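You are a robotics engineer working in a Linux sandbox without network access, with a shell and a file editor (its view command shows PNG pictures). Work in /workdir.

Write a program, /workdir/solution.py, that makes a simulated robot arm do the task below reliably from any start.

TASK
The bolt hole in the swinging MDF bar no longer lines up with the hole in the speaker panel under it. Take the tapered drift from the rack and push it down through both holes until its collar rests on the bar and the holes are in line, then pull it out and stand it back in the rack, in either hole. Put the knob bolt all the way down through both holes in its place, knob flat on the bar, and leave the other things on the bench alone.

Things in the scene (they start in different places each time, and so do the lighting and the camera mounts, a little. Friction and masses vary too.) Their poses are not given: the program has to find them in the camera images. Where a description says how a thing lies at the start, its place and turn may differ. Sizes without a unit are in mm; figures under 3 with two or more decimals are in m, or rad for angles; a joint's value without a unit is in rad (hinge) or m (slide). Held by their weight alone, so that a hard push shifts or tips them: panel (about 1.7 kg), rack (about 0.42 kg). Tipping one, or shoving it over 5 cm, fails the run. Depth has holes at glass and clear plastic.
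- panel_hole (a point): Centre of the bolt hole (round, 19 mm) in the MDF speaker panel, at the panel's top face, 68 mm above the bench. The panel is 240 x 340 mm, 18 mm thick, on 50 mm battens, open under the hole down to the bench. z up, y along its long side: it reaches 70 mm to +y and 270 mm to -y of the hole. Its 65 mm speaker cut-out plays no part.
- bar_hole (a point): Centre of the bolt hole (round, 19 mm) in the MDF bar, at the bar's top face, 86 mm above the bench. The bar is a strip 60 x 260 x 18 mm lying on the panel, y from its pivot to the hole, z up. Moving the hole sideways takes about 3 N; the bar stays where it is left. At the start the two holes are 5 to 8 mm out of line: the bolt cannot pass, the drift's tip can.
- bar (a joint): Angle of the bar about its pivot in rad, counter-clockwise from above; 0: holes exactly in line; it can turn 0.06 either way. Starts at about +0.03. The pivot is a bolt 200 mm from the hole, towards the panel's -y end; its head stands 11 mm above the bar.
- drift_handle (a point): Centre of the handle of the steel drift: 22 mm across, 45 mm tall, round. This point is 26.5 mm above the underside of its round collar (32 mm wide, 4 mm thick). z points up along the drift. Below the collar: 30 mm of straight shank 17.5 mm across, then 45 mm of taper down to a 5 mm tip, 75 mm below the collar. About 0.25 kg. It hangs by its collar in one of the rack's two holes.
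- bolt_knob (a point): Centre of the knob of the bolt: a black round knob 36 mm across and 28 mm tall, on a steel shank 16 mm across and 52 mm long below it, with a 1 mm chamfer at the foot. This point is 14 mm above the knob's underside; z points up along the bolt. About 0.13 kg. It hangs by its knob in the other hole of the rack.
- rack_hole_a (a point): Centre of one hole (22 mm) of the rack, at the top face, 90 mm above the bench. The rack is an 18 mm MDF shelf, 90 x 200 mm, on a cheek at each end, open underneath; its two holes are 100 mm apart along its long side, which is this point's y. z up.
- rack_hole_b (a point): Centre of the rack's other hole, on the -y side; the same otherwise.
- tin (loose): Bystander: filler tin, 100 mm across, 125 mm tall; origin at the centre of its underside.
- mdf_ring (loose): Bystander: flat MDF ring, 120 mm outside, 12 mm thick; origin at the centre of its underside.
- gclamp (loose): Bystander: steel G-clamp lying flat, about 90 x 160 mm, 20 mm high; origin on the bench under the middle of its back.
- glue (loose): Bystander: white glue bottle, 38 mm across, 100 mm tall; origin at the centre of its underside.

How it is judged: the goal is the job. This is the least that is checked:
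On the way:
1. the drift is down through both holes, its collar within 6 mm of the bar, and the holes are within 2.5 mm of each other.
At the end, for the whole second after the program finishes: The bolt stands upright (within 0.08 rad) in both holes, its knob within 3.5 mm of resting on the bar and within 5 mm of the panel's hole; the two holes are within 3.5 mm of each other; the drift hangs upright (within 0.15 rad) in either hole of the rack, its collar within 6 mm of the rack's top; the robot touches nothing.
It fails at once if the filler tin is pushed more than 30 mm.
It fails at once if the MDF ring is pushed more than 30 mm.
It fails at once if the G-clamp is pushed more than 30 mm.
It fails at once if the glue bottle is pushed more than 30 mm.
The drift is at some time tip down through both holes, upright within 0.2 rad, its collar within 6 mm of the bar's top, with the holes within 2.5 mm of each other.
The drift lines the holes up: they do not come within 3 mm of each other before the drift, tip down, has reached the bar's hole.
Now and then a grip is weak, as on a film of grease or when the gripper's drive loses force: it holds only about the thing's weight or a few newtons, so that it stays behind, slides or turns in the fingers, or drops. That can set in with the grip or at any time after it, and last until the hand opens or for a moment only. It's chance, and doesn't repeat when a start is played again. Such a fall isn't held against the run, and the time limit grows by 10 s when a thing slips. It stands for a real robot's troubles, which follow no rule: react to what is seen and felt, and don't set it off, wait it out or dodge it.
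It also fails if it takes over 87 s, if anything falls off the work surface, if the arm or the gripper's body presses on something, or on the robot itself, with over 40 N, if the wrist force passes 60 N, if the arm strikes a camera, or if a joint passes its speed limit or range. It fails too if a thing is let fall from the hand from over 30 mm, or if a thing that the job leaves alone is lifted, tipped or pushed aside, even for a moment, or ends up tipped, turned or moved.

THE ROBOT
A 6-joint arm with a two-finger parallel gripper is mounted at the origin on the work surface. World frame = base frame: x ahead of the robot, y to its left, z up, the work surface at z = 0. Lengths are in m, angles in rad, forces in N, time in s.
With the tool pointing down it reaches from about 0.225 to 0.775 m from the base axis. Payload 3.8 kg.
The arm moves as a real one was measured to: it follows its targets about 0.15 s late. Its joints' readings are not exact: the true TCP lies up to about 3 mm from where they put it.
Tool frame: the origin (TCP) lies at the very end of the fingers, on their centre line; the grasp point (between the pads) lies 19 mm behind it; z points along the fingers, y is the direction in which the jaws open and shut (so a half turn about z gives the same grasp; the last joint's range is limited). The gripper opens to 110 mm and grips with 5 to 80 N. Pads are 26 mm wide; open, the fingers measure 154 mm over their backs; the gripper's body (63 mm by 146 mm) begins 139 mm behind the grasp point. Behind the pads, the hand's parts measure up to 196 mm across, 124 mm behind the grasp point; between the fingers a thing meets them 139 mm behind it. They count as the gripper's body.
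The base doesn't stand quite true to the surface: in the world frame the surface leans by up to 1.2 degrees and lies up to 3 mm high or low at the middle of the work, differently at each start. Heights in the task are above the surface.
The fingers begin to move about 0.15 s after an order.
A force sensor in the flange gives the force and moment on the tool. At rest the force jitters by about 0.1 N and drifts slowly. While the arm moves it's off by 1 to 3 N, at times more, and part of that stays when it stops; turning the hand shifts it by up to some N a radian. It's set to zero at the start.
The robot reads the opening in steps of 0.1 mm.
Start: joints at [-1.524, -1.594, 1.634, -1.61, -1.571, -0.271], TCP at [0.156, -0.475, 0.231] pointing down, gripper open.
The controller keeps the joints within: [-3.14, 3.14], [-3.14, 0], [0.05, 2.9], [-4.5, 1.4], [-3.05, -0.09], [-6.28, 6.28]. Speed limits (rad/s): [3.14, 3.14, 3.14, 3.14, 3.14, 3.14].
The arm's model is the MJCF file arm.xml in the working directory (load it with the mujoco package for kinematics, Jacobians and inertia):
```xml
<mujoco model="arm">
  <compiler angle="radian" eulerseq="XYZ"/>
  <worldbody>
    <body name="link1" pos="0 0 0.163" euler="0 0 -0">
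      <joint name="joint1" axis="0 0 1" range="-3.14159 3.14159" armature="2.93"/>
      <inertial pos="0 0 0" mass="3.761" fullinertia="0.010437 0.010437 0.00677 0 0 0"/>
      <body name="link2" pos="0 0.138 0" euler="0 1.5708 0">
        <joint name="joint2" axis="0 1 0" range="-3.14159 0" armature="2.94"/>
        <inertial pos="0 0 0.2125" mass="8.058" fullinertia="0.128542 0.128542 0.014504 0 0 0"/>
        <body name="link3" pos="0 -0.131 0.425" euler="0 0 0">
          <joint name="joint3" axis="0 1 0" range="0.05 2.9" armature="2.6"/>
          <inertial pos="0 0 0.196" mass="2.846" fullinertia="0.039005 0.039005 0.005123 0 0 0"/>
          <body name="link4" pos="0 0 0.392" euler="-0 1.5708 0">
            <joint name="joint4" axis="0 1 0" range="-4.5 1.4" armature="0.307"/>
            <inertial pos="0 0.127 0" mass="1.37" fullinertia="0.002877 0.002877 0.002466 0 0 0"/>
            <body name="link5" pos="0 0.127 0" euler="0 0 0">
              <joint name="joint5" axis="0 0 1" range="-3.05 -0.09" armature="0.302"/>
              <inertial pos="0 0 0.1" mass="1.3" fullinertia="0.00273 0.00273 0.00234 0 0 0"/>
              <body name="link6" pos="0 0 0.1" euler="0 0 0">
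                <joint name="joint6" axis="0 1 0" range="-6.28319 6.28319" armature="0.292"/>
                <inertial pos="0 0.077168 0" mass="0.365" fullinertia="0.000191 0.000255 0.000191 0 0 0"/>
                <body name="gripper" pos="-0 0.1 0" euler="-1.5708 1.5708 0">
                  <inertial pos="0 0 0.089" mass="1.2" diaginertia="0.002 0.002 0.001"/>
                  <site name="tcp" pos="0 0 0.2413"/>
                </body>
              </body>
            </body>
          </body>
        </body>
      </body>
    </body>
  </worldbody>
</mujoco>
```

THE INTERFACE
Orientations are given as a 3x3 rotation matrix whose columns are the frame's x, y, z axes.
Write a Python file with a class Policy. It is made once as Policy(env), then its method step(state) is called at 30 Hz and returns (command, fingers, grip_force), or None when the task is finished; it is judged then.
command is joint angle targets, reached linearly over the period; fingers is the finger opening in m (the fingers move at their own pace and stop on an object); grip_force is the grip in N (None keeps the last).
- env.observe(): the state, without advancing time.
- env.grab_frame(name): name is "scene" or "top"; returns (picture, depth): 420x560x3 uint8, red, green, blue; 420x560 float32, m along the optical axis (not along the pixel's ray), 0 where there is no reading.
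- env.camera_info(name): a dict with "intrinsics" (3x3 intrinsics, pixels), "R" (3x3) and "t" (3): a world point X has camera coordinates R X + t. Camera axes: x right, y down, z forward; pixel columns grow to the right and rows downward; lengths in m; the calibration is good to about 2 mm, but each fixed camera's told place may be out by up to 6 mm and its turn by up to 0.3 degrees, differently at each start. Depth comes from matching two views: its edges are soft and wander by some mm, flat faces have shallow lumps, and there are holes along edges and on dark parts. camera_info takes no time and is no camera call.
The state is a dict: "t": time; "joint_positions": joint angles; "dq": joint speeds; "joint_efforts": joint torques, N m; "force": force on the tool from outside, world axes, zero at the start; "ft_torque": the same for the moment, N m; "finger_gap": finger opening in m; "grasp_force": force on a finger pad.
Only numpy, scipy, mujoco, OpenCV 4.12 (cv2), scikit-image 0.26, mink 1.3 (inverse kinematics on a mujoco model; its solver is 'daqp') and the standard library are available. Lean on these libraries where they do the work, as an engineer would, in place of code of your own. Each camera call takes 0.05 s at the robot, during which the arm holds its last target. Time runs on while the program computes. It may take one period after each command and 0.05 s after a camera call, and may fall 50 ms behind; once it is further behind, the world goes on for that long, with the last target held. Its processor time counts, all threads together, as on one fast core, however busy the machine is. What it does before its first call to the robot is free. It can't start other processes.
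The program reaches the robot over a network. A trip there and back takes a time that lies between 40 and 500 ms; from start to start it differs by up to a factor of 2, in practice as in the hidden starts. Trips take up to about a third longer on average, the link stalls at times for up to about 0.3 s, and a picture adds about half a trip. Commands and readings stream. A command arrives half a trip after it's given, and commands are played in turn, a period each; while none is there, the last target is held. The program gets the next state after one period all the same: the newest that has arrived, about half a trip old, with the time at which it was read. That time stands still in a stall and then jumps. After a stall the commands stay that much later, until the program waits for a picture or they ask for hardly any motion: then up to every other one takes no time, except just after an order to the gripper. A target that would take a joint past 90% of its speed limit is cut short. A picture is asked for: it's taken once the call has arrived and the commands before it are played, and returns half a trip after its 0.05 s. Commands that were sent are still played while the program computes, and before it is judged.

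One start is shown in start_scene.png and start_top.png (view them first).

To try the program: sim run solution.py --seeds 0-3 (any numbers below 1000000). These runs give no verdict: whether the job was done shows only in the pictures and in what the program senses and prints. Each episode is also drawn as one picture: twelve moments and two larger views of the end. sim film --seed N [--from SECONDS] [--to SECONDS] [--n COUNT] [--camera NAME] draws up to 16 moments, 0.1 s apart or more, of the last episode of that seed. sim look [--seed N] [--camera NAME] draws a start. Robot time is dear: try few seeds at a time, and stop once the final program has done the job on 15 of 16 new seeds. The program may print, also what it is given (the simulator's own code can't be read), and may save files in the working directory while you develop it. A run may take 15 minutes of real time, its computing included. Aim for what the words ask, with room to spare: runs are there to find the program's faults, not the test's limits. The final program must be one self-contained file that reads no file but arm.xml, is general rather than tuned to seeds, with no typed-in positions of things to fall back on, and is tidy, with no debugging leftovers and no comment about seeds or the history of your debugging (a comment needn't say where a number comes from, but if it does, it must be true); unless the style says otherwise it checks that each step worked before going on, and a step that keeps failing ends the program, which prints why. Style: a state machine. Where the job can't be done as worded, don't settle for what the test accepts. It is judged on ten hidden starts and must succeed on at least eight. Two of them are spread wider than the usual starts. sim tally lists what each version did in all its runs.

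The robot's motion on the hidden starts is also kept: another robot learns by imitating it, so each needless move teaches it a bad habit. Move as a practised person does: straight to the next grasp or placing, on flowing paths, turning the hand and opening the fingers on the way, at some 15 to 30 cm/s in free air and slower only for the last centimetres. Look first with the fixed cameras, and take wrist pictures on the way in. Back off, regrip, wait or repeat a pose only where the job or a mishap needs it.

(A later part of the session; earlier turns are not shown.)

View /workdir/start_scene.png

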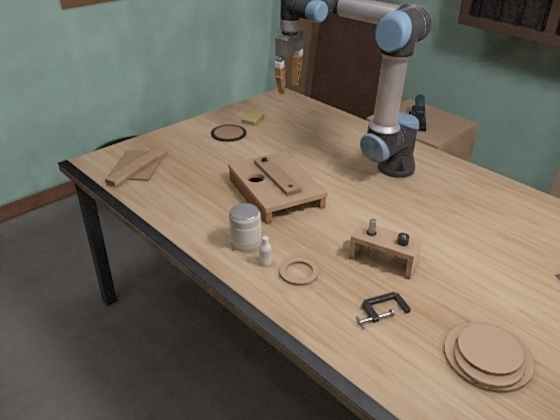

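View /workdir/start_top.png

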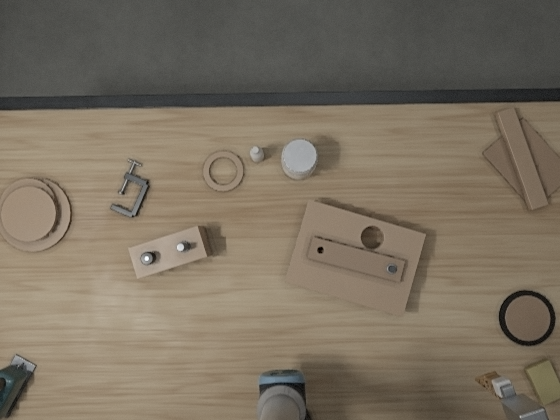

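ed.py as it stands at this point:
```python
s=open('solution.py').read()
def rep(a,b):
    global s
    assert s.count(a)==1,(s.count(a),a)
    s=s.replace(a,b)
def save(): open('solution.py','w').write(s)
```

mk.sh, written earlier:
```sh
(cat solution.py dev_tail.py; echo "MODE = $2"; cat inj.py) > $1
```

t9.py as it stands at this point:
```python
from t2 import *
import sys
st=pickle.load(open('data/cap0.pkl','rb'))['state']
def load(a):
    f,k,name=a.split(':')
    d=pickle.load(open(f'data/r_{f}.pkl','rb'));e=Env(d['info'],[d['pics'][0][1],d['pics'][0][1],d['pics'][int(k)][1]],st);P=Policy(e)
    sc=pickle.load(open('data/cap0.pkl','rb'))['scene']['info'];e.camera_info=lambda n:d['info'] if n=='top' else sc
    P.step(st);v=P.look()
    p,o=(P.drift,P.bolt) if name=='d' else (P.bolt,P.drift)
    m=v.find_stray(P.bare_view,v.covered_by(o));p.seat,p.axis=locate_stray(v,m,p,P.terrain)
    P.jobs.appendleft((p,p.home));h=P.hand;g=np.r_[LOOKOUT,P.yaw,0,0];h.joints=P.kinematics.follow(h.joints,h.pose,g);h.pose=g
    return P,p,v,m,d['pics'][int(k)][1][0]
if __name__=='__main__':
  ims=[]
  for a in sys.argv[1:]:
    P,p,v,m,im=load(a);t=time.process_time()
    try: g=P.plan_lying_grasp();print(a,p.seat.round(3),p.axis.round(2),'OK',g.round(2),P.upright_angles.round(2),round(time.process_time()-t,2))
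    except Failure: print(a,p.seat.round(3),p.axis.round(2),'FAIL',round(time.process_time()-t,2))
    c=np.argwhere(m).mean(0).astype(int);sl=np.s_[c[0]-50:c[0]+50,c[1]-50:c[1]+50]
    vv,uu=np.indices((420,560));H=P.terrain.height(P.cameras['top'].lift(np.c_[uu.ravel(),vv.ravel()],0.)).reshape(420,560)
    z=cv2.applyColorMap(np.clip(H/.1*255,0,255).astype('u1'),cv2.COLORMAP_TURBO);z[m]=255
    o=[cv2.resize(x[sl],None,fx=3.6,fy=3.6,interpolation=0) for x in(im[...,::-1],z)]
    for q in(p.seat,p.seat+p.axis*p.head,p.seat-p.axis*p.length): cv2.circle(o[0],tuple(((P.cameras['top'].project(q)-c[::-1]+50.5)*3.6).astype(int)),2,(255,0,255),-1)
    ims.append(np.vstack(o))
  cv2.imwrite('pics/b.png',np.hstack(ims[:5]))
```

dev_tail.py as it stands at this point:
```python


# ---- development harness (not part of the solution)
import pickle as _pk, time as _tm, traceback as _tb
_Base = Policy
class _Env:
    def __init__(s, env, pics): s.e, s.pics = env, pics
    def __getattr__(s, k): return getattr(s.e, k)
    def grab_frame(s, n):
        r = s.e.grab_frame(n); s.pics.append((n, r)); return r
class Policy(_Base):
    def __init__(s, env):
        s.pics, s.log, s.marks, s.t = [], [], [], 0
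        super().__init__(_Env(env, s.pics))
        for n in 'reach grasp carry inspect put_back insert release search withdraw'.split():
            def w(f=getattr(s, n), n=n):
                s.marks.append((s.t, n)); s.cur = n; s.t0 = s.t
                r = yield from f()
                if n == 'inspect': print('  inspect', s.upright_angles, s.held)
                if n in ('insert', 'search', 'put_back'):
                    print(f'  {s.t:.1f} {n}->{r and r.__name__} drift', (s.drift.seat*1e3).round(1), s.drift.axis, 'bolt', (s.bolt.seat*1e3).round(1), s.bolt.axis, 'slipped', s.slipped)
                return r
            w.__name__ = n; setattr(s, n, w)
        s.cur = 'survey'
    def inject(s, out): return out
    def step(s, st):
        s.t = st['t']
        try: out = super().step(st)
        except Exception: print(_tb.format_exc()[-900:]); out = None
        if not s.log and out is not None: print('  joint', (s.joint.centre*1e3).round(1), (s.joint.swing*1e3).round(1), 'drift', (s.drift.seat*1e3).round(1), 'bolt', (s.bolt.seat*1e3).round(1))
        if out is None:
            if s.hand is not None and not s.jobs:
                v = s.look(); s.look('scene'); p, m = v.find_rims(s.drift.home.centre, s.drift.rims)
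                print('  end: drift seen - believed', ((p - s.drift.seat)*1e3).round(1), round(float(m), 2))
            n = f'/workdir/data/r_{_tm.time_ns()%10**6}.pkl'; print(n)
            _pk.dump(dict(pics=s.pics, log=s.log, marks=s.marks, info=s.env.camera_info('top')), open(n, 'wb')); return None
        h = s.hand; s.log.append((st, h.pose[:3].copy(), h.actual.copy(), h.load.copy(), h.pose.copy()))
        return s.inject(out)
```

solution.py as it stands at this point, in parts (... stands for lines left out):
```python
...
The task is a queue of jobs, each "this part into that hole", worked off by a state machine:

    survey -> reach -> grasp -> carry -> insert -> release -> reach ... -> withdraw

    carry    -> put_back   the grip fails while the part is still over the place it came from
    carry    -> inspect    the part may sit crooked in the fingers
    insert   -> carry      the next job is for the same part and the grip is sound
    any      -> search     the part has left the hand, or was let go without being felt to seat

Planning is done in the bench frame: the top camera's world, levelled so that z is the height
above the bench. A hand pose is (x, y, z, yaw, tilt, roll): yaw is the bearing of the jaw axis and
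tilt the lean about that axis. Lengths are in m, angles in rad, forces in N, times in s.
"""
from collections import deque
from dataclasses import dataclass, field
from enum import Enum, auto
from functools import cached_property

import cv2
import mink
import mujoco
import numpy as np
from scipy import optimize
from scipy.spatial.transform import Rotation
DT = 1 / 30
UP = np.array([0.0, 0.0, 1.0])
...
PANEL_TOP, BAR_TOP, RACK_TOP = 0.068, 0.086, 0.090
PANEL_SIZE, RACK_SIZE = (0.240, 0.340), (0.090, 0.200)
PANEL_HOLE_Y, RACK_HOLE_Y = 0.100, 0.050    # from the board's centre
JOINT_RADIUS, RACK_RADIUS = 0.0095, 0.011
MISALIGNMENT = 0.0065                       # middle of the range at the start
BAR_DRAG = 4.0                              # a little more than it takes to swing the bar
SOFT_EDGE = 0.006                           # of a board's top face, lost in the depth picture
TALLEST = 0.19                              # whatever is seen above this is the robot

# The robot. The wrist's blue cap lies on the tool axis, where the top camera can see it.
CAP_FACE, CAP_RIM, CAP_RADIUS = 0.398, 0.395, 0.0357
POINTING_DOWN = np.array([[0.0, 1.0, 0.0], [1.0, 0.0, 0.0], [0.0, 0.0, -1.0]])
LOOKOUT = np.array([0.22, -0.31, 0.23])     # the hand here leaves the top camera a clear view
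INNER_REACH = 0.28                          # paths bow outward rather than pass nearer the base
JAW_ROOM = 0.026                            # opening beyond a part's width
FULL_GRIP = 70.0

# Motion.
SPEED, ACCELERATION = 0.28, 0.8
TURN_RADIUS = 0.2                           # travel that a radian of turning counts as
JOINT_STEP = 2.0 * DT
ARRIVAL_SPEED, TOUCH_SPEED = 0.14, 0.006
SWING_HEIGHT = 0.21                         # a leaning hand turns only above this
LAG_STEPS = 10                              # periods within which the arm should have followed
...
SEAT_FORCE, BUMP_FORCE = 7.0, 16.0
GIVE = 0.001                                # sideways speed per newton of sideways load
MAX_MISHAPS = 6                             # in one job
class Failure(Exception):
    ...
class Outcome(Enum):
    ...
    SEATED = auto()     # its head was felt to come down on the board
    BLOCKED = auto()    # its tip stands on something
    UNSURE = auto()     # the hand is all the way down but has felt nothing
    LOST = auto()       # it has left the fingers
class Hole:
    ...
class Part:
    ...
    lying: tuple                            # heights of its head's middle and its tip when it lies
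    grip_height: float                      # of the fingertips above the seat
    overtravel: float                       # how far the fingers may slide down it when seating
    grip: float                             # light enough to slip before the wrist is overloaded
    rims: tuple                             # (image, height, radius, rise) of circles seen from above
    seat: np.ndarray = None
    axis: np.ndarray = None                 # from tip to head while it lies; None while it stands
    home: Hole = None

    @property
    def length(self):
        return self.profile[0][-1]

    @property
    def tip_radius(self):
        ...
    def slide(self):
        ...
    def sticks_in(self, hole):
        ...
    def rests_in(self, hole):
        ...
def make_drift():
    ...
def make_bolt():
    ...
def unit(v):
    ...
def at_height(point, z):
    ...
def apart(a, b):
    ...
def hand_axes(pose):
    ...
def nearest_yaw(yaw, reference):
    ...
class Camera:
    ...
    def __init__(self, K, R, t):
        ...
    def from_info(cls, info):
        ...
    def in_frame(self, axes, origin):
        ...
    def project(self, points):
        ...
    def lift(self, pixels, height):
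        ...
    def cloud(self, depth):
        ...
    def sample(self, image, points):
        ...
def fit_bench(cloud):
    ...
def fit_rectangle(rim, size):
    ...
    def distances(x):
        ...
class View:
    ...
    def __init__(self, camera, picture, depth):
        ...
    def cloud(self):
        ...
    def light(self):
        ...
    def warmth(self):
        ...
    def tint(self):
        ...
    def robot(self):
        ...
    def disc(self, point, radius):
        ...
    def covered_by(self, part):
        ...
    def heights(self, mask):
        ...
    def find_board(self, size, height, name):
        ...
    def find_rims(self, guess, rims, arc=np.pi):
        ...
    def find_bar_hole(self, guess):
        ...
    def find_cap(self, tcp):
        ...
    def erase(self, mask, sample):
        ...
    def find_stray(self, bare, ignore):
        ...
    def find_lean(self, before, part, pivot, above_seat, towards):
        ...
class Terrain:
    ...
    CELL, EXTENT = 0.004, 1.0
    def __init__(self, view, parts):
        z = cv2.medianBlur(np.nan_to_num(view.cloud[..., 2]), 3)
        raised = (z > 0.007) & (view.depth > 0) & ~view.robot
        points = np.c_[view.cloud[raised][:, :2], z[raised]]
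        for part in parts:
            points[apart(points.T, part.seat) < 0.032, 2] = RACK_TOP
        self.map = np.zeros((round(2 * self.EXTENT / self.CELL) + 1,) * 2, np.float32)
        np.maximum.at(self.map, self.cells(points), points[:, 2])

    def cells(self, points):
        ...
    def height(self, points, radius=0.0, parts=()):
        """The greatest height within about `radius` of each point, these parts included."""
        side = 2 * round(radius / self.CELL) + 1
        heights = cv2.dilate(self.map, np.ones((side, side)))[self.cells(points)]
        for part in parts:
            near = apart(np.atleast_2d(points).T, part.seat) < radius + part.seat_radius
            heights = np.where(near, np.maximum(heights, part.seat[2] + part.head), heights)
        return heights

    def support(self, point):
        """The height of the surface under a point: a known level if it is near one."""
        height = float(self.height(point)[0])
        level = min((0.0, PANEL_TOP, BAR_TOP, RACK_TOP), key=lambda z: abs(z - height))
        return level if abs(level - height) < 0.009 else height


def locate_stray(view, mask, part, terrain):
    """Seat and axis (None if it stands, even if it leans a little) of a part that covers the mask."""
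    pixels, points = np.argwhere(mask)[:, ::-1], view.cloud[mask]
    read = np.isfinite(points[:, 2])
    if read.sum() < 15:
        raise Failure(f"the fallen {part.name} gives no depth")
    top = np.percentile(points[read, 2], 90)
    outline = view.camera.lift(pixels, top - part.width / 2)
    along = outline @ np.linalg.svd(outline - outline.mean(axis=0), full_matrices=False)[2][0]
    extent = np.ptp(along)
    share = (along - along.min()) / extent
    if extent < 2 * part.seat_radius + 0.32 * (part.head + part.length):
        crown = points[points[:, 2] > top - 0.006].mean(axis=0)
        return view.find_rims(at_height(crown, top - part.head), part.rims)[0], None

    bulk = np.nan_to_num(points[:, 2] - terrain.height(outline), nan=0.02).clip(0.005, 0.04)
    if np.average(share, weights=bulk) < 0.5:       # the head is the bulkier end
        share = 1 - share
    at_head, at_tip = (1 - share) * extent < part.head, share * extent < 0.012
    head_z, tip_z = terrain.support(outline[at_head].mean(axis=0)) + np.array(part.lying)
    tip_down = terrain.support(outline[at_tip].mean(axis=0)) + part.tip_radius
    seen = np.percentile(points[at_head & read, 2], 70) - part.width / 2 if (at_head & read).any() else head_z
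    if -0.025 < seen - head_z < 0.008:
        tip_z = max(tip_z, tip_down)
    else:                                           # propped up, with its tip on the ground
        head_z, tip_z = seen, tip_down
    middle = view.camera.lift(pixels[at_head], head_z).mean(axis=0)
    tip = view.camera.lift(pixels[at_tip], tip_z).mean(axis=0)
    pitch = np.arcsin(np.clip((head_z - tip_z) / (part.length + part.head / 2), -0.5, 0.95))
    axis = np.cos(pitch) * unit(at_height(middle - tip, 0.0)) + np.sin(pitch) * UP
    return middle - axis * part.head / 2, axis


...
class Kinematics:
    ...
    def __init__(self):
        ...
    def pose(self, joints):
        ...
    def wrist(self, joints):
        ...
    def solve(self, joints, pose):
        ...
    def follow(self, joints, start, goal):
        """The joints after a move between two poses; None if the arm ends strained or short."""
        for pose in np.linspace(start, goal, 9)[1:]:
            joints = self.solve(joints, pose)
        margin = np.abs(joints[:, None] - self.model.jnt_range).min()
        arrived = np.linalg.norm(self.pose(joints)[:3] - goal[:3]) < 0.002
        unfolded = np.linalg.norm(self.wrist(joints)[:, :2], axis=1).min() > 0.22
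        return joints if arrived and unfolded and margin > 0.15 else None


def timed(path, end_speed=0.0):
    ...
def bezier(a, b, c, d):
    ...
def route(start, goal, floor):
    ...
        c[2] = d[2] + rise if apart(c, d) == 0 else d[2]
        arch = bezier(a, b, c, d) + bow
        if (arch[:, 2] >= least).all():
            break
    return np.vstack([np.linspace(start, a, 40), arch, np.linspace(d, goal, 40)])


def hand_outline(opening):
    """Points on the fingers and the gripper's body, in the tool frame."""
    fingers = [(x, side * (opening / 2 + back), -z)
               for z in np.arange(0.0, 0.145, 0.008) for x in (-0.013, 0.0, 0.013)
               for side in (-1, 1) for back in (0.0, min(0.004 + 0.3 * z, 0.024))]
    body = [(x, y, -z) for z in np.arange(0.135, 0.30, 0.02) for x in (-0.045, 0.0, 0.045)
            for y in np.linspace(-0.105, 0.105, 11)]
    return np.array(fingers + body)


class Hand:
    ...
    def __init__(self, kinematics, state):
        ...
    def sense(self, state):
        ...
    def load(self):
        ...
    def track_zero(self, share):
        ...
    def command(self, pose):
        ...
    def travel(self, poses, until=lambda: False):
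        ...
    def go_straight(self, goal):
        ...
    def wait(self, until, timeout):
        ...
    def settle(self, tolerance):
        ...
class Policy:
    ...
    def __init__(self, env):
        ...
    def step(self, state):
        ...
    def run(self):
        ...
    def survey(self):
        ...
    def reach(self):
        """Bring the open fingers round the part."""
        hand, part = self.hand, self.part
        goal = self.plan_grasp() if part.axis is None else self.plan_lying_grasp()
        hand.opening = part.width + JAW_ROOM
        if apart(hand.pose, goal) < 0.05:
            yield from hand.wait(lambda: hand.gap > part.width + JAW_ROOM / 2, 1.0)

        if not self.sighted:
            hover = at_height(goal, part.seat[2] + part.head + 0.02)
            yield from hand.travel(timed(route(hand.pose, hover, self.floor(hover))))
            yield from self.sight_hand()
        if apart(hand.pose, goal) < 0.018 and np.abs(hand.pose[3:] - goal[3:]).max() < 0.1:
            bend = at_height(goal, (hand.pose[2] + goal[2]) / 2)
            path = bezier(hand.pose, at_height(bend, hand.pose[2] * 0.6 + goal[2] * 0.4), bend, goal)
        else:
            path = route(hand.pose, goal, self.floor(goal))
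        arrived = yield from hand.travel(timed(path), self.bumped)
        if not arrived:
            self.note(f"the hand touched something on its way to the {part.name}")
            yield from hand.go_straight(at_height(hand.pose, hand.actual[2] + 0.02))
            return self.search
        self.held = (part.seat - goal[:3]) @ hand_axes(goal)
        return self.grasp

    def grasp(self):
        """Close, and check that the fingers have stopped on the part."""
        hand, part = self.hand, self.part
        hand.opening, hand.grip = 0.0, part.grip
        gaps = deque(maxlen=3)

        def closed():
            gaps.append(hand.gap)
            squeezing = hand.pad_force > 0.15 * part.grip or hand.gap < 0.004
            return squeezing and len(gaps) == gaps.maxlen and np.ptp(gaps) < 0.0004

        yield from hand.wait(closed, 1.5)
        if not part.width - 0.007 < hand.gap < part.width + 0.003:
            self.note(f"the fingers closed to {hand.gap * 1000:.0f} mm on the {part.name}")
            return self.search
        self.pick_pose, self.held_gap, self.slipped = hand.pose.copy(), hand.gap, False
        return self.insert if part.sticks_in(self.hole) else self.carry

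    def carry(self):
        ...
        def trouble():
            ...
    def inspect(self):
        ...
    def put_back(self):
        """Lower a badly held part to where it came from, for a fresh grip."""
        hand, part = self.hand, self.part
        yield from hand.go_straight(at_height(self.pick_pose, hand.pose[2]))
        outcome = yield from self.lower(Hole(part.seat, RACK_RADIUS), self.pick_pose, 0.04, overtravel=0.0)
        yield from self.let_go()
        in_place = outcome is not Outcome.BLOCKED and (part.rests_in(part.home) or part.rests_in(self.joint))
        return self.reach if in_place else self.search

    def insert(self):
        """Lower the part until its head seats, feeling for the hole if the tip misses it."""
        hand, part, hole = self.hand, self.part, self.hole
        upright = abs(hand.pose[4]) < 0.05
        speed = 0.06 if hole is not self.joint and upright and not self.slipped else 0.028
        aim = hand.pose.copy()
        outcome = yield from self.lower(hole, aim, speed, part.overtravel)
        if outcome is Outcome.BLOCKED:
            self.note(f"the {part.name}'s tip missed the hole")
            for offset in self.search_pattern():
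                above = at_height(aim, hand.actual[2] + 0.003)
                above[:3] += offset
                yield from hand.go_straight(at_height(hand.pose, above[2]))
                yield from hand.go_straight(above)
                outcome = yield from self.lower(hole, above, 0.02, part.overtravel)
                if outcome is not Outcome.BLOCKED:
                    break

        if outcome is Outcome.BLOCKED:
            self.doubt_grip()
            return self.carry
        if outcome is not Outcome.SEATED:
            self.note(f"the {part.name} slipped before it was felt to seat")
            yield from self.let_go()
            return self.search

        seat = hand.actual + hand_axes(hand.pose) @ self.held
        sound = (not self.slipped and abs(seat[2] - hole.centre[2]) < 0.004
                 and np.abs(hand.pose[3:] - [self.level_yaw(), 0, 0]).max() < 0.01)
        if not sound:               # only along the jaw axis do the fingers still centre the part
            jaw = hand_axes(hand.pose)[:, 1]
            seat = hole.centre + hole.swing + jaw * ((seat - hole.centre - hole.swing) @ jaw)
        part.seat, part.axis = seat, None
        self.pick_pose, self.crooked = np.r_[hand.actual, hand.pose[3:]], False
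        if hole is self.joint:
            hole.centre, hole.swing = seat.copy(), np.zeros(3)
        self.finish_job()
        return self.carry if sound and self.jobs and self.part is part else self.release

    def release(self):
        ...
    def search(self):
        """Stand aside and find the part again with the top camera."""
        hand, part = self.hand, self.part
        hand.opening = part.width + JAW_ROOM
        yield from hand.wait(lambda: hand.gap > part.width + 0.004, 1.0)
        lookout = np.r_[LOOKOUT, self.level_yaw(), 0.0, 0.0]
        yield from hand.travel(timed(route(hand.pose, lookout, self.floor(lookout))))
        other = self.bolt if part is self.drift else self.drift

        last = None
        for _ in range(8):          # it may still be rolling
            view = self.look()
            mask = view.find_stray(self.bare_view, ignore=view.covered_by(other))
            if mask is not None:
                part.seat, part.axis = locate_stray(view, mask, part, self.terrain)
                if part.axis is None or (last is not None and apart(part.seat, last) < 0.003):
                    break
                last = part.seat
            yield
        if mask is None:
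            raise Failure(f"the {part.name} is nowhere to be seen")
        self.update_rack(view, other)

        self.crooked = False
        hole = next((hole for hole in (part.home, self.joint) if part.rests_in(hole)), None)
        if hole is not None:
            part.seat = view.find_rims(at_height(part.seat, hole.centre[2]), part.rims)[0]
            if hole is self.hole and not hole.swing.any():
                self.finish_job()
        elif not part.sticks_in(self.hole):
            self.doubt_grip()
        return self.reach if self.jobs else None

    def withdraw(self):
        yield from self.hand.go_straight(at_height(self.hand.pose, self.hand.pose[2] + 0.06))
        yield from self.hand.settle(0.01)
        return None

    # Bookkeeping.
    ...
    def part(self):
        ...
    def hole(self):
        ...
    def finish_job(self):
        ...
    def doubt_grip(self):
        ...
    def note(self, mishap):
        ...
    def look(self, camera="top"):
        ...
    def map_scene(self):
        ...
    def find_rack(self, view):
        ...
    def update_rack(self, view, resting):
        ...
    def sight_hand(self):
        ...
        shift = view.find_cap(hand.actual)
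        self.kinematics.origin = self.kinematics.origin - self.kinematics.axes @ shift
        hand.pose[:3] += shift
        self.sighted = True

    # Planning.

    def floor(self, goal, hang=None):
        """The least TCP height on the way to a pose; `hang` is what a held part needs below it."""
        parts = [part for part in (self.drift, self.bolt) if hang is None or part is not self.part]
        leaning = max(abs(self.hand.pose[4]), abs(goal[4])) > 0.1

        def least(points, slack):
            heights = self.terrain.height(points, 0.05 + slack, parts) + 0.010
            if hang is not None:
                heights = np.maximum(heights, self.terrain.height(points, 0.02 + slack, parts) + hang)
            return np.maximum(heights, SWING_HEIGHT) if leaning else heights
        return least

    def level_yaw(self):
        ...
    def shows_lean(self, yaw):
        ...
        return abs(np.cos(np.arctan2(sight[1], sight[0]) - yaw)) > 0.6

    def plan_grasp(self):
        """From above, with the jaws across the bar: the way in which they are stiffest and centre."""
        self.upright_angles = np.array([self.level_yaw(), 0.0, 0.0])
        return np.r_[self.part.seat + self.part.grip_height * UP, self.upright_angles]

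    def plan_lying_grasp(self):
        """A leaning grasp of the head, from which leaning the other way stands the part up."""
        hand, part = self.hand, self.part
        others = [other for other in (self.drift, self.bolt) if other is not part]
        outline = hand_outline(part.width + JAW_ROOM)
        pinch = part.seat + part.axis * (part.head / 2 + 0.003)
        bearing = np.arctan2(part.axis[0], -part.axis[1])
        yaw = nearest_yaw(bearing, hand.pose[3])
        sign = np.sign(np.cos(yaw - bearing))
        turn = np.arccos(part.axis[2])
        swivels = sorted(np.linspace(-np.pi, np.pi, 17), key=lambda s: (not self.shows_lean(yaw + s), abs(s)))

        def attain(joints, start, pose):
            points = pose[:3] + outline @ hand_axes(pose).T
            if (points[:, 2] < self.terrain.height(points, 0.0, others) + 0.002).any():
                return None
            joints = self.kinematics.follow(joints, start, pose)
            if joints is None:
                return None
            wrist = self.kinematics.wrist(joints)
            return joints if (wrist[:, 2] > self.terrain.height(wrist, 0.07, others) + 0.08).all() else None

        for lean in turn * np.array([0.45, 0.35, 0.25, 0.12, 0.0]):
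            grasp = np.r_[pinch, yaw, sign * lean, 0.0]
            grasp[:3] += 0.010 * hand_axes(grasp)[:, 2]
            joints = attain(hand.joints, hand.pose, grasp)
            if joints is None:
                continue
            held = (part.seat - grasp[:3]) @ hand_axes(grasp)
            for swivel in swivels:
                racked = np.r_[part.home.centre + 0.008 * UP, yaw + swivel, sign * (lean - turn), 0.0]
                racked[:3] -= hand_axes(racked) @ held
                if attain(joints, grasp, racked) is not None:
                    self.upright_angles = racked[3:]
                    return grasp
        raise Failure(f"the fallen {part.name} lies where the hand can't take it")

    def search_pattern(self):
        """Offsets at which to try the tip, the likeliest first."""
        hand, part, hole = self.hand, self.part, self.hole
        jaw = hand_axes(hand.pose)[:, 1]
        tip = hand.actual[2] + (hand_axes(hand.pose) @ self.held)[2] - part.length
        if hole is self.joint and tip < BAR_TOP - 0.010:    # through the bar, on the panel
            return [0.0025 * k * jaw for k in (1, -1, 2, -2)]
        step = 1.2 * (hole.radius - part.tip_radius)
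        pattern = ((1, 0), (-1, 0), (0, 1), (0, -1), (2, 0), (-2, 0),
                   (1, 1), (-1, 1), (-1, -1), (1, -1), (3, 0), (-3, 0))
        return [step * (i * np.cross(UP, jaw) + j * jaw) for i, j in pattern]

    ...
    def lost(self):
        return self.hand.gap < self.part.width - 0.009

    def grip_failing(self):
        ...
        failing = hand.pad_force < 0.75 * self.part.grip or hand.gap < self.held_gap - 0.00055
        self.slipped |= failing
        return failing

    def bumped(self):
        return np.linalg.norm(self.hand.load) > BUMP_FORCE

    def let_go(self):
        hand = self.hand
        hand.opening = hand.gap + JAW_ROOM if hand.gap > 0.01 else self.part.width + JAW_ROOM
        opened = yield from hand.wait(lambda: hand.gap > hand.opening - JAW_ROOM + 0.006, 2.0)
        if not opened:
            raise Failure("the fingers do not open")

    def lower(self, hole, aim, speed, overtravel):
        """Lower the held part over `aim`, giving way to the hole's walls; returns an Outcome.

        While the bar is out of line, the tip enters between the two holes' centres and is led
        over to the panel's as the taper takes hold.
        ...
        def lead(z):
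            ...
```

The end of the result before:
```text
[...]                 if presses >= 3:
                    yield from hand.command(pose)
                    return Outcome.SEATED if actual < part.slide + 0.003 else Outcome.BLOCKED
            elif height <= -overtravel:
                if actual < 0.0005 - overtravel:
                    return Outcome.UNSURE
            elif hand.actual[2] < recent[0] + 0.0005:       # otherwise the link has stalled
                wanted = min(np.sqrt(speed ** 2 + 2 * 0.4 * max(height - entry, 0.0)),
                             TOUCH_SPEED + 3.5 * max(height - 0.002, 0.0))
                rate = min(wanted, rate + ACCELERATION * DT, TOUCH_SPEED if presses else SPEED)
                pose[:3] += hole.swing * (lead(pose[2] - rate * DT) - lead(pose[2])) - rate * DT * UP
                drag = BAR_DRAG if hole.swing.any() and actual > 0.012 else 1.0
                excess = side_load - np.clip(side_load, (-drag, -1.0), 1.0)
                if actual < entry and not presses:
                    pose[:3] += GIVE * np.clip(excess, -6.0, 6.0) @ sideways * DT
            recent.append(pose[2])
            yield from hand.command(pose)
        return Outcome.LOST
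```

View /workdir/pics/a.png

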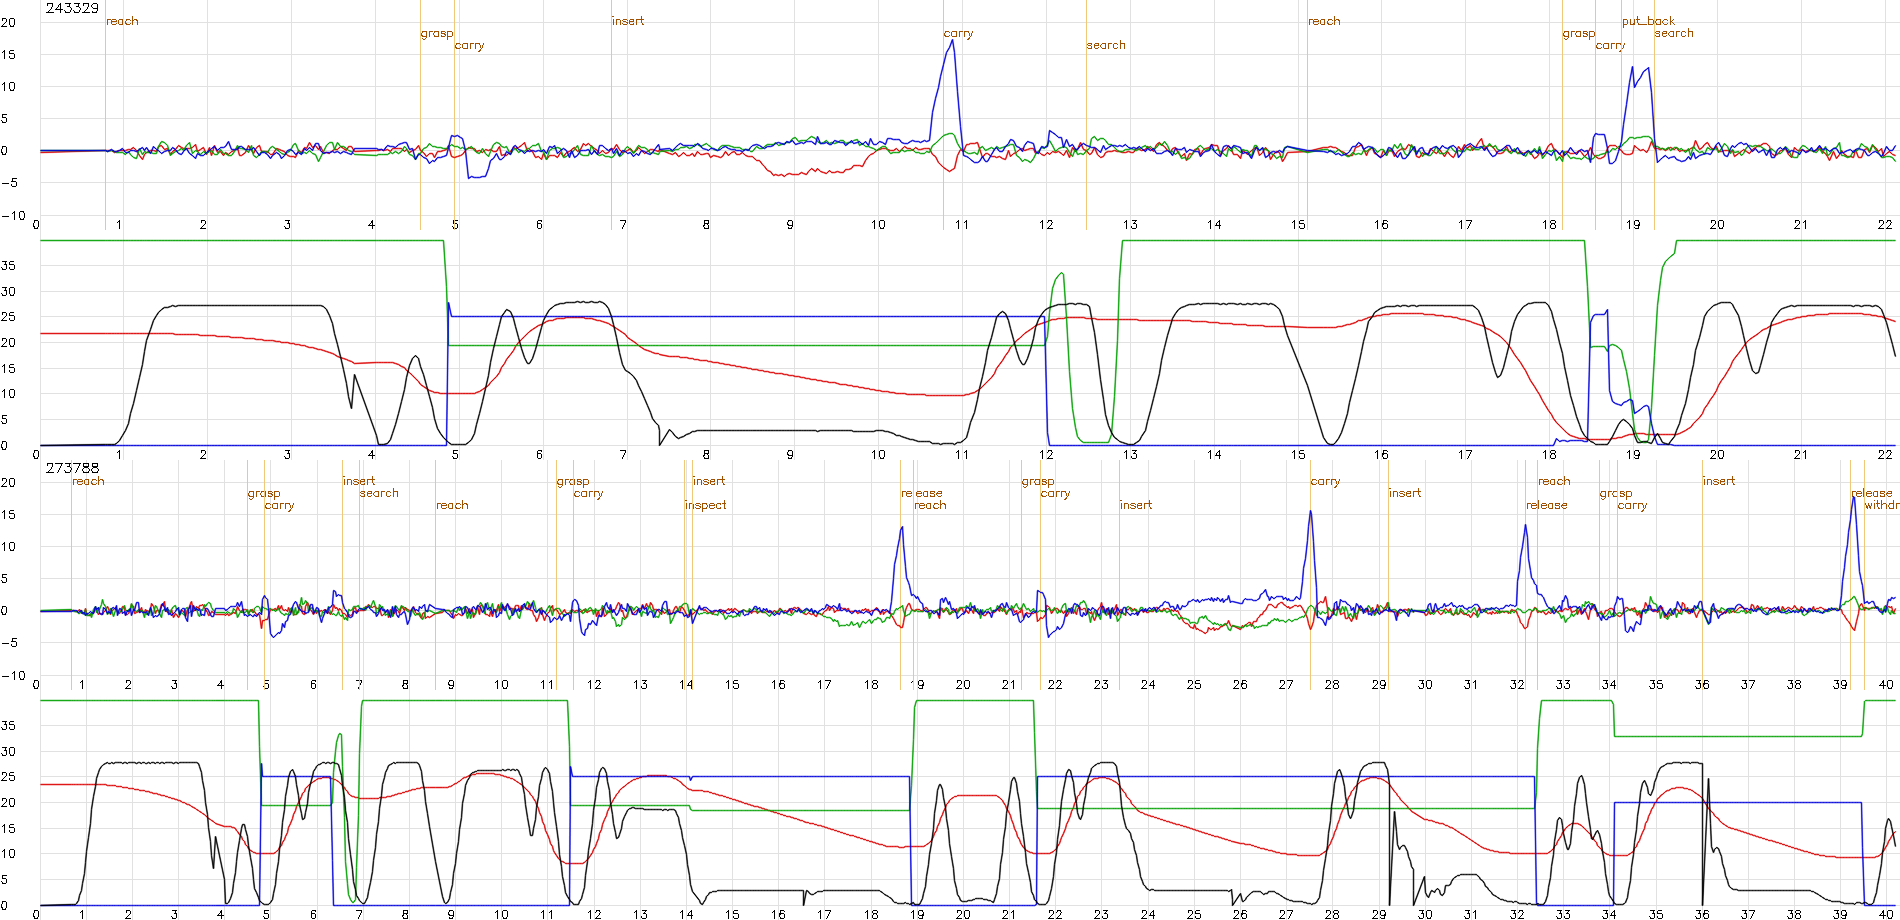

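```bash
cd /workdir; python - <<'E'
from ed import *
rep('''    any      -> search ''','''    reach    -> shift      a fallen part lies where it can't be stood up
    any      -> search ''')
rep('''    home: Hole = None
''','''    ends: np.ndarray = None                 # of as much as is seen of it while it lies
    home: Hole = None
''')
rep('''    """Seat and axis (None if it stands, even if it leans a little) of a part that covers the mask."""''',
'''    """Seat, axis and ends of a part that covers the mask; one that only leans counts as standing."""''')
rep("    if extent < 2 * part.seat_radius + 0.32 * (part.head + part.length):","    if top > 0.05 and extent < 2 * part.seat_radius + 0.32 * (part.head + part.length):")
rep("part.rims)[0], None\n","part.rims)[0], None, None\n")
rep("    return middle - axis * part.head / 2, axis\n","""    ends = np.vstack([view.camera.lift(pixels[[share.argmax()]], head_z),
                      view.camera.lift(pixels[[share.argmin()]], tip_z)])
    ends = middle + np.outer((ends - middle) @ axis, axis)
    return middle - axis * part.head / 2, axis, ends
""")
rep("part.seat, part.axis = locate_stray(","part.seat, part.axis, part.ends = locate_stray(")
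rep("[:, :2], axis=1).min() > 0.22","[1:, :2], axis=1).min() > 0.18")
rep("z = cv2.medianBlur(np.nan_to_num(view.cloud[..., 2]), 3)\n        raised = (z > 0.007)","z = cv2.medianBlur(np.nan_to_num(view.cloud[..., 2]), 5)\n        raised = (z > 0.008)")
rep('''        self.map = np.zeros(''','''        self.widened = {}
        self.map = np.zeros(''')
rep('''        heights = cv2.dilate(self.map, np.ones((side, side)))[self.cells(points)]
''','''        if side not in self.widened:
            self.widened[side] = cv2.dilate(self.map, np.ones((side, side)))
        heights = self.widened[side][self.cells(points)]
''')
rep('''        return level if abs(level - height) < 0.009 else height
''','''        return level if abs(level - height) < 0.009 else height

    def open_spot(self, near):
        """The nearest place on the bench, at easy reach, with room all round."""
        x, y = np.mgrid[0.3:0.65:0.02, -0.6:0.6:0.02].reshape(2, -1)
        spots = np.c_[x, y, np.zeros_like(x)][np.abs(np.hypot(x, y) - 0.48) < 0.15]
        for room in (0.10, 0.085, 0.07):
            free = spots[self.height(spots, room) < 0.010]
            if len(free):
                return free[apart(free.T, near).argmin()]
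        raise Failure("there is no room on the bench")
''')
rep('''        goal = self.plan_grasp() if part.axis is None else self.plan_lying_grasp()
''','''        goal = self.plan_grasp() if part.axis is None else self.plan_lying_grasp()
        if goal is None:
            return self.shift
''')
rep('''            self.note(f"the hand touched something on its way to the {part.name}")
            yield from hand.go_straight(at_height(hand.pose, hand.actual[2] + 0.02))
            return self.search
''','''            return (yield from self.back_off())
''')
a=s.index("        hand.opening, hand.grip = 0.0, part.grip");b=s.index("        if not part.width - 0.007")
rep(s[a:b],"        yield from self.close()\n")
rep("self.pick_pose, self.held_gap, self.slipped = hand.pose.copy(), hand.gap, False","self.pick_pose, self.slipped = hand.pose.copy(), False")
rep('''    def let_go(self):
        hand = self.hand
        hand.opening = hand.gap + JAW_ROOM if hand.gap > 0.01 else self.part.width + JAW_ROOM
        opened = yield from hand.wait(lambda: hand.gap > hand.opening - JAW_ROOM + 0.006, 2.0)
        if not opened:
            raise Failure("the fingers do not open")
''','''    def back_off(self):
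        """After the empty hand has bumped into something: rise, and look again."""
        self.note(f"the hand touched something on its way to the {self.part.name}")
        yield from self.hand.go_straight(at_height(self.hand.pose, self.hand.actual[2] + 0.02))
        return self.search

    def close(self):
        hand = self.hand
        hand.opening, hand.grip = 0.0, self.part.grip
        gaps = deque(maxlen=3)

        def stopped():
            gaps.append(hand.gap)
            squeezing = hand.pad_force > 0.1 * hand.grip or hand.gap < 0.002
            return squeezing and len(gaps) == gaps.maxlen and np.ptp(gaps) < 0.0004

        yield from hand.wait(stopped, 1.5)
        self.held_gap = hand.gap

    def let_go(self):
        hand = self.hand
        hand.opening = self.part.width + JAW_ROOM
        opened = yield from hand.wait(lambda: hand.gap > self.part.width + 0.004, 2.0)
        if not opened:
            raise Failure("the fingers do not open")
''')
rep("        return self.hand.gap < self.part.width - 0.009\n","        return self.hand.gap < max(self.held_gap - 0.008, 0.002)\n")
rep('''        hand.opening = part.width + JAW_ROOM
        yield from hand.wait(lambda: hand.gap > part.width + 0.004, 1.0)
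        lookout''','''        yield from self.let_go()
        lookout''')
rep('''            self.note(f"the {part.name} slipped before it was felt to seat")
            yield from self.let_go()
''','''            self.note(f"the {part.name} slipped before it was felt to seat")
''')
rep('''    def withdraw(self):''','''    def shift(self):
        """Take a lying part from above, wherever the fingers fit, and lay it down in the open."""
        hand, part = self.hand, self.part
        self.note(f"the {part.name} lies where it can't be stood up")
        grasp, pulled = self.plan_shift()
        hand.opening = SHIFT_OPENING
        if not (yield from hand.travel(timed(route(hand.pose, grasp, self.floor(grasp))), self.bumped)):
            return (yield from self.back_off())
        yield from self.close()
        yield from hand.go_straight(pulled)

        laid = np.r_[self.terrain.open_spot(grasp) + 0.008 * UP, grasp[3:]]
        laid[:2] += (grasp - part.ends.mean(axis=0, keepdims=True) @ np.eye(3, 6))[0, :2]
        floor = self.floor(laid, hang=0.04, spread=0.08)
        if not (yield from hand.travel(timed(route(pulled, laid, floor)), lambda: self.lost() or self.bumped())):
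            below = self.terrain.height(hand.pose, 0.02)[0] + 0.012
            yield from hand.travel(timed(np.linspace(hand.pose, at_height(hand.pose, below), 40)),
                                   lambda: self.lost() or hand.load[2] > SEAT_FORCE)
        return self.search

    def withdraw(self):'''.replace("(grasp - part.ends.mean(axis=0, keepdims=True) @ np.eye(3, 6))[0, :2]","grasp[:2] - part.ends.mean(axis=0)[:2]"))
rep("FULL_GRIP = 70.0","SHIFT_OPENING = 0.044\nFULL_GRIP = 70.0")
rep('''    def floor(self, goal, hang=None):
        """The least TCP height on the way to a pose; `hang` is what a held part needs below it."""''','''    def floor(self, goal, hang=None, spread=0.02):
        """The least TCP height on the way to a pose; a held part needs `hang` below and `spread` round."""''')
rep("points, 0.02 + slack, parts) + hang","points, spread + slack, parts) + hang")
import ed; s=ed.s
a=s.index("    def plan_lying_grasp(self):");b=s.index("    def search_pattern(self):")
rep(s[a:b],'''    def attain(self, joints, start, pose, opening):
        """The joints at a pose reached from `start`; None if it is out of reach or obstructed."""
        others = [part for part in (self.drift, self.bolt) if part is not self.part]
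        points = pose[:3] + hand_outline(opening) @ hand_axes(pose).T
        if (points[:, 2] < self.terrain.height(points, 0.004, others) + 0.001).any():
            return None
        joints = self.kinematics.follow(joints, start, pose)
        if joints is None:
            return None
        wrist = self.kinematics.wrist(joints)
        return joints if (wrist[:, 2] > self.terrain.height(wrist, 0.07, others) + 0.08).all() else None

    def plan_lying_grasp(self):
        """A leaning grasp of the head, from which leaning the other way stands the part up; or None."""
        hand, part = self.hand, self.part
        if self.way_out().any():
            return None
        opening = part.width + JAW_ROOM
        pinch = part.seat + part.axis * (part.head / 2 + 0.003)
        bearing = np.arctan2(part.axis[0], -part.axis[1])
        yaw = nearest_yaw(bearing, hand.pose[3])
        sign = np.sign(np.cos(yaw - bearing))
        turn = np.arccos(part.axis[2])
        swivels = sorted(np.linspace(-np.pi, np.pi, 17), key=lambda s: (not self.shows_lean(yaw + s), abs(s)))

        for lean in turn * np.array([0.45, 0.35, 0.25, 0.12]):
            grasp = np.r_[pinch, yaw, sign * lean, 0.0]
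            grasp[:3] += 0.009 * hand_axes(grasp)[:, 2]
            joints = self.attain(hand.joints, hand.pose, grasp, opening)
            if joints is None:
                continue
            held = (part.seat - grasp[:3]) @ hand_axes(grasp)
            for swivel in swivels:
                racked = np.r_[part.home.centre + 0.012 * UP, yaw + swivel, sign * (lean - turn), 0.0]
                racked[:3] -= hand_axes(racked) @ held
                if self.attain(joints, grasp, racked, opening) is not None:
                    self.upright_angles = racked[3:]
                    return grasp
        return None

    def way_out(self):
        """How to pull a lying part along itself to bring a hidden end out from under a board."""
        part = self.part
        cover = self.terrain.height(part.ends, 0.008) - part.ends[:, 2]
        outward = part.ends[cover.argmin()] - part.ends[cover.argmax()]
        hidden = part.head + part.length - np.linalg.norm(outward)
        if cover.max() < 0.02 or hidden < 0.008 or not outward.any():
            return np.zeros(3)
        return unit(at_height(outward, 0.0)) * (hidden + 0.012)

    def plan_shift(self):
        """An upright grasp of a lying part, near its middle, and the pose that pulls it clear."""
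        hand, part = self.hand, self.part
        yaw = nearest_yaw(np.arctan2(part.axis[0], -part.axis[1]), hand.pose[3])
        for share in sorted(np.linspace(0.1, 0.9, 11), key=lambda share: abs(share - 0.5)):
            point = part.ends[0] + share * (part.ends[1] - part.ends[0])
            height = max(point[2] - 0.012, self.terrain.support(point) + 0.004)
            grasp = np.r_[at_height(point, height), yaw, 0.0, 0.0]
            if self.attain(hand.joints, hand.pose, grasp, SHIFT_OPENING) is not None:
                return grasp, grasp + np.r_[self.way_out() + 0.002 * UP, 0, 0, 0]
        raise Failure(f"the fallen {part.name} lies where the hand can't take it")

''')
rep("def hand_outline(opening):","@cache\ndef hand_outline(opening):")
rep("from functools import cached_property","from functools import cache, cached_property")
rep("min(0.004 + 0.3 * z, 0.024)","min(0.004 + 0.35 * z, 0.024)")
save()
s=open('t9.py').read()
s=s.replace("p.seat,p.axis=","p.seat,p.axis,p.ends=").replace("g=P.plan_lying_grasp();print(","g=P.plan_lying_grasp();P.upright_angles=np.zeros(1) if g is None else P.upright_angles;g=np.r_[(*P.plan_shift(),P.terrain.open_spot(p.seat))] if g is None else g;print(").replace("g.round(2)","g.round(3)")
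open('t9.py','w').write("import numpy as np;np.set_printoptions(linewidth=200,suppress=True)\n"+s)
E
sed -i "s/'reach grasp carry inspect put_back/'reach shift grasp carry inspect put_back/" dev_tail.py
python t9.py 585745:-1:b 454804:-1:b 243329:-1:d 599126:-1:d 952823:-1:d 243329:4:d 432331:3:b 659269:3:b 445725:2:d 273788:4:d
```

```text
585745:-1:b [ 0.451 -0.016  0.021] [-0.66  0.72 -0.22] OK [ 0.437 -0.001  0.004  0.741  0.     0.     0.421  0.017  0.006  0.741  0.     0.     0.42   0.08   0.   ] [0.] 0.01
454804:-1:b [0.605 0.011 0.018] [ 0.24 -0.97  0.  ] OK [0.602 0.022 0.006 0.24  0.    0.    0.602 0.022 0.008 0.24  0.    0.    0.42  0.02  0.   ] [0.] 0.02
243329:-1:d [ 0.532 -0.042  0.016] [0.06 0.98 0.18] OK [ 0.532 -0.053  0.004 -0.065  0.     0.     0.532 -0.053  0.006 -0.065  0.     0.     0.36  -0.04   0.   ] [0.] 0.01
599126:-1:d [0.52  0.12  0.016] [0.44 0.88 0.18] OK [ 0.517  0.114  0.004 -0.458  0.     0.     0.517  0.114  0.006 -0.458  0.     0.     0.44   0.14   0.   ] [0.] 0.01
952823:-1:d [ 0.286 -0.091  0.016] [-0.63 -0.75  0.18] OK [ 0.272 -0.107  0.013 -0.698  0.627  0.   ] [ 0.09 -0.77  0.  ] 0.01
243329:4:d [ 0.545 -0.042  0.016] [-0.2   0.96  0.18] OK [ 0.547 -0.052  0.004  0.202  0.     0.     0.547 -0.052  0.006  0.202  0.     0.     0.36  -0.04   0.   ] [0.] 0.02
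432331:3:b [0.491 0.11  0.018] [ 0.17 -0.99  0.  ] OK [0.493 0.098 0.01  0.172 0.55  0.   ] [ 0.17 -1.02  0.  ] 0.02
659269:3:b [ 0.526 -0.102  0.018] [ 0.06 -1.    0.  ] OK [ 0.527 -0.115  0.01   0.062  0.393  0.   ] [ 0.06 -1.18  0.  ] 0.01
445725:2:d [0.408 0.104 0.016] [-0.73  0.66  0.18] OK [ 0.392  0.118  0.013  0.836 -0.627  0.   ] [0.84 0.77 0.  ] 0.01
273788:4:d [ 0.551 -0.1    0.084] [ 0.32 -0.93  0.18] OK [ 0.558 -0.121  0.081  0.334  0.627  0.   ] [ 0.33 -0.77  0.  ] 0.01
```

```bash
cd /workdir; sh mk.sh d3.py "('drop',1,.25)"; sh mk.sh d4.py "('drop',2,.2)"; sim run d3.py --seeds 22-23;  sim run d4.py --seeds 21,24
```

```text
seed 22: ran (58.06 s, 0.51 s of it while the program computed)
  peaks (forces smoothed over 0.04 s; joint_speed as a share of its limit): {'wrist_N': 24.28, 'joint_speed': 0.37}
  printed:
      joint [ 546.4 -105.6   86. ] [ 6.5  0.7 -0. ] drift [594.2  93.8  90. ] bolt [620.2 190.3  90. ]
    Recovering: the drift did not come up with the hand.
      6.2 put_back->reach drift [594.2  93.8  90. ] None bolt [620.2 190.3  90. ] None slipped True
    Recovering: the drift did not come up with the hand.
      8.5 put_back->reach drift [594.2  93.8  90. ] None bolt [620.2 190.3  90. ] None slipped True
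      15.4 insert->carry drift [ 552.6 -104.9   86.1] None bolt [620.2 190.3  90. ] None slipped False
      19.7 insert->release drift [594.5  93.8  90. ] None bolt [620.2 190.3  90. ] None slipped False
    Recovering: the bolt fell on the way.
      25.7 search->reach drift [597.2  94.7  90. ] None bolt [453.3 -16.7  21.1] [-0.66418551  0.71318303 -0.22411507] slipped True
    Recovering: the bolt lies where it can't be stood up.
      33.3 search->reach drift [597.2  94.7  90. ] None bolt [428.2  67.2  18. ] [ 0.56637642 -0.82414668  0.        ] slipped True
      inspect [ 0.60210241 -0.70393798  0.        ] [ 1.13423625e-02 -1.00913069e-17  3.62053501e-03]
      43.5 insert->release drift [597.2  94.7  90. ] None bolt [620.4 190.5  90. ] None slipped False
    Recovering: the bolt's tip missed the hole.
      56.5 insert->release drift [597.2  94.7  90. ] None bolt [ 553.6 -111.1   86.1] None slipped False
    Traceback (most recent call last):
      File "/workdir/d3.py", line 1195, in step
        try: out = super().step(st)
                   ~~~~~~~~~~~~^^^^
      File "/workdir/d3.py", line 651, in step
        next(self.machine)
        ~~~~^^^^^^^^^^^^^^
      File "/workdir/d3.py", line 660, in run
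        state = yield from state()
                ^^^^^^^^^^^^^^^^^^
      File "/workdir/d3.py", line 1185, in w
        r = yield from f()
            ^^^^^^^^^^^^^^
      File "/workdir/d3.py", line 822, in release
        yield from self.let_go()
      File "/workdir/d3.py", line 1115, in let_go
        hand.opening = self.part.width + JAW_ROOM
                       ^^^^^^^^^
      File "/workdir/d3.py", line 886, in part
        return self.jobs[0][0]
               ~~~~~~~~~^^^
    IndexError: deque index out of range
    
      end: drift seen - believed [0.6 0.6 0. ] 0.35
    /workdir/data/r_751769.pkl
seed 23: ran (65.92 s, 1.85 s of it while the program computed)
  peaks (forces smoothed over 0.04 s; joint_speed as a share of its limit): {'wrist_N': 28.21, 'joint_speed': 0.39}
  printed:
      joint [ 638.6 -112.1   86. ] [ 6.3 -1.7  0. ] drift [541.1 287.2  90. ] bolt [553.8 187.6  90. ]
      12.6 insert->carry drift [ 648.1 -114.7   85.8] None bolt [553.8 187.6  90. ] None slipped False
      18.0 insert->release drift [541.5 287.3  90.1] None bolt [553.8 187.6  90. ] None slipped False
    Recovering: the bolt did not come up with the hand.
      21.7 put_back->reach drift [541.5 287.3  90.1] None bolt [553.8 187.6  90. ] None slipped True
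    Recovering: the bolt did not come up with the hand.
      24.1 put_back->reach drift [541.5 287.3  90.1] None bolt [553.8 187.6  90. ] None slipped True
    Recovering: the bolt fell on the way.
      28.9 search->reach drift [539.6 287.8  90. ] None bolt [606.4   8.5  18. ] [ 0.25315368 -0.96742608  0.        ] slipped True
    Recovering: the bolt lies where it can't be stood up.
      36.6 search->reach drift [539.6 287.2  90. ] None bolt [420.9  14.4  18. ] [ 0.23762925 -0.97135593  0.        ] slipped True
      inspect [ 0.23992445 -0.86393798  0.        ] [ 1.29269014e-02 -4.47645896e-17  2.04061682e-03]
    Recovering: the bolt's tip missed the hole.
    Recovering: the bolt slipped before it was felt to seat.
      51.5 insert->search drift [539.6 287.2  90. ] None bolt [420.9  14.4  18. ] [ 0.23762925 -0.97135593  0.        ] slipped False
      55.0 search->reach drift [537.8 290.5  90. ] None bolt [550.8 192.9  90. ] None slipped False
      63.4 insert->release drift [537.8 290.5  90. ] None bolt [ 648.5 -114.8   85.7] None slipped False
    Traceback (most recent call last):
      File "/workdir/d3.py", line 1195, in step
        try: out = super().step(st)
                   ~~~~~~~~~~~~^^^^
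      File "/workdir/d3.py", line 651, in step
        next(self.machine)
        ~~~~^^^^^^^^^^^^^^
      File "/workdir/d3.py", line 660, in run
        state = yield from state()
                ^^^^^^^^^^^^^^^^^^
      File "/workdir/d3.py", line 1185, in w
        r = yield from f()
            ^^^^^^^^^^^^^^
      File "/workdir/d3.py", line 822, in release
        yield from self.let_go()
      File "/workdir/d3.py", line 1115, in let_go
        hand.opening = self.part.width + JAW_ROOM
                       ^^^^^^^^^
      File "/workdir/d3.py", line 886, in part
        return self.jobs[0][0]
               ~~~~~~~~~^^^
    IndexError: deque index out of range
    
      end: drift seen - believed [0.  0.6 0. ] 0.29
    /workdir/data/r_549116.pkl
seed 22 drawn, picture: /workdir/pics/film_39_22.png
seed 23 drawn, picture: /workdir/pics/film_39_23.png
2 run
seed 21: ran (45.65 s, 0.44 s of it while the program computed)
  peaks (forces smoothed over 0.04 s; joint_speed as a share of its limit): {'wrist_N': 22.14, 'joint_speed': 0.52}
  printed:
      joint [ 570.5 -216.4   86. ] [ 6.2 -1.8  0. ] drift [533.7  59.8  90. ] bolt [506.4 156.6  90. ]
      10.5 insert->carry drift [ 577.6 -218.5   87. ] None bolt [506.4 156.6  90. ] None slipped False
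    Recovering: the drift fell on the way.
      14.7 search->reach drift [544.7 -42.6  15.7] [-0.21129928  0.96146714  0.1758794 ] bolt [506.4 156.6  90. ] None slipped True
    Recovering: the drift lies where it can't be stood up.
      21.9 search->reach drift [359.3 -49.2  15.7] [-0.15810745  0.97163186  0.1758794 ] bolt [506.4 156.6  90. ] None slipped True
      inspect [0.16130976 0.95669852 0.        ] [-2.21049781e-02  2.59516016e-17  7.27803941e-03]
      31.9 insert->release drift [534.1  59.9  90. ] None bolt [506.4 156.6  90. ] None slipped False
    Recovering: the bolt did not come up with the hand.
      37.8 put_back->reach drift [534.1  59.9  90. ] None bolt [506.4 156.6  90. ] None slipped True
      44.0 insert->release drift [534.1  59.9  90. ] None bolt [ 577.7 -219.3   86.6] None slipped False
    Traceback (most recent call last):
      File "/workdir/d4.py", line 1195, in step
        try: out = super().step(st)
                   ~~~~~~~~~~~~^^^^
      File "/workdir/d4.py", line 651, in step
        next(self.machine)
        ~~~~^^^^^^^^^^^^^^
      File "/workdir/d4.py", line 660, in run
        state = yield from state()
                ^^^^^^^^^^^^^^^^^^
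      File "/workdir/d4.py", line 1185, in w
        r = yield from f()
            ^^^^^^^^^^^^^^
      File "/workdir/d4.py", line 822, in release
        yield from self.let_go()
      File "/workdir/d4.py", line 1115, in let_go
        hand.opening = self.part.width + JAW_ROOM
                       ^^^^^^^^^
      File "/workdir/d4.py", line 886, in part
        return self.jobs[0][0]
               ~~~~~~~~~^^^
    IndexError: deque index out of range
    
      end: drift seen - believed [1.1 4.1 0. ] 0.37
    /workdir/data/r_438665.pkl
seed 24: ran (43.98 s, 0.47 s of it while the program computed)
  peaks (forces smoothed over 0.04 s; joint_speed as a share of its limit): {'wrist_N': 13.58, 'joint_speed': 0.46}
  printed:
      joint [416.4 -51.4  86. ] [ 6.5  0.1 -0. ] drift [600.2 242.7  90. ] bolt [615.5 143.7  90. ]
      11.0 insert->carry drift [423.2 -51.5  86. ] None bolt [615.5 143.7  90. ] None slipped False
    Recovering: the drift fell on the way.
      15.5 search->reach drift [521.3 118.1  15.7] [0.45185964 0.8745795  0.1758794 ] bolt [615.2 144.   90. ] None slipped True
    Recovering: the drift lies where it can't be stood up.
      23.9 search->reach drift [438.6 145.3  15.7] [0.45652825 0.87215159 0.1758794 ] bolt [616.1 144.   90. ] None slipped True
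      inspect [-0.0895325   0.76669852  0.        ] [-1.90784352e-02  4.92476311e-18  1.08056383e-02]
      34.1 insert->release drift [600.8 242.7  90. ] None bolt [616.1 144.   90. ] None slipped False
      41.9 insert->release drift [600.8 242.7  90. ] None bolt [423.6 -51.7  85.7] None slipped False
    Traceback (most recent call last):
      File "/workdir/d4.py", line 1195, in step
        try: out = super().step(st)
                   ~~~~~~~~~~~~^^^^
      File "/workdir/d4.py", line 651, in step
        next(self.machine)
        ~~~~^^^^^^^^^^^^^^
      File "/workdir/d4.py", line 660, in run
        state = yield from state()
                ^^^^^^^^^^^^^^^^^^
      File "/workdir/d4.py", line 1185, in w
        r = yield from f()
            ^^^^^^^^^^^^^^
      File "/workdir/d4.py", line 822, in release
        yield from self.let_go()
      File "/workdir/d4.py", line 1115, in let_go
        hand.opening = self.part.width + JAW_ROOM
                       ^^^^^^^^^
      File "/workdir/d4.py", line 886, in part
        return self.jobs[0][0]
               ~~~~~~~~~^^^
    IndexError: deque index out of range
    
      end: drift seen - believed [-0.3  2.7  0. ] 0.29
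    /workdir/data/r_539065.pkl
seed 21 drawn, picture: /workdir/pics/film_41_21.png
seed 24 drawn, picture: /workdir/pics/film_41_24.png
2 run
```

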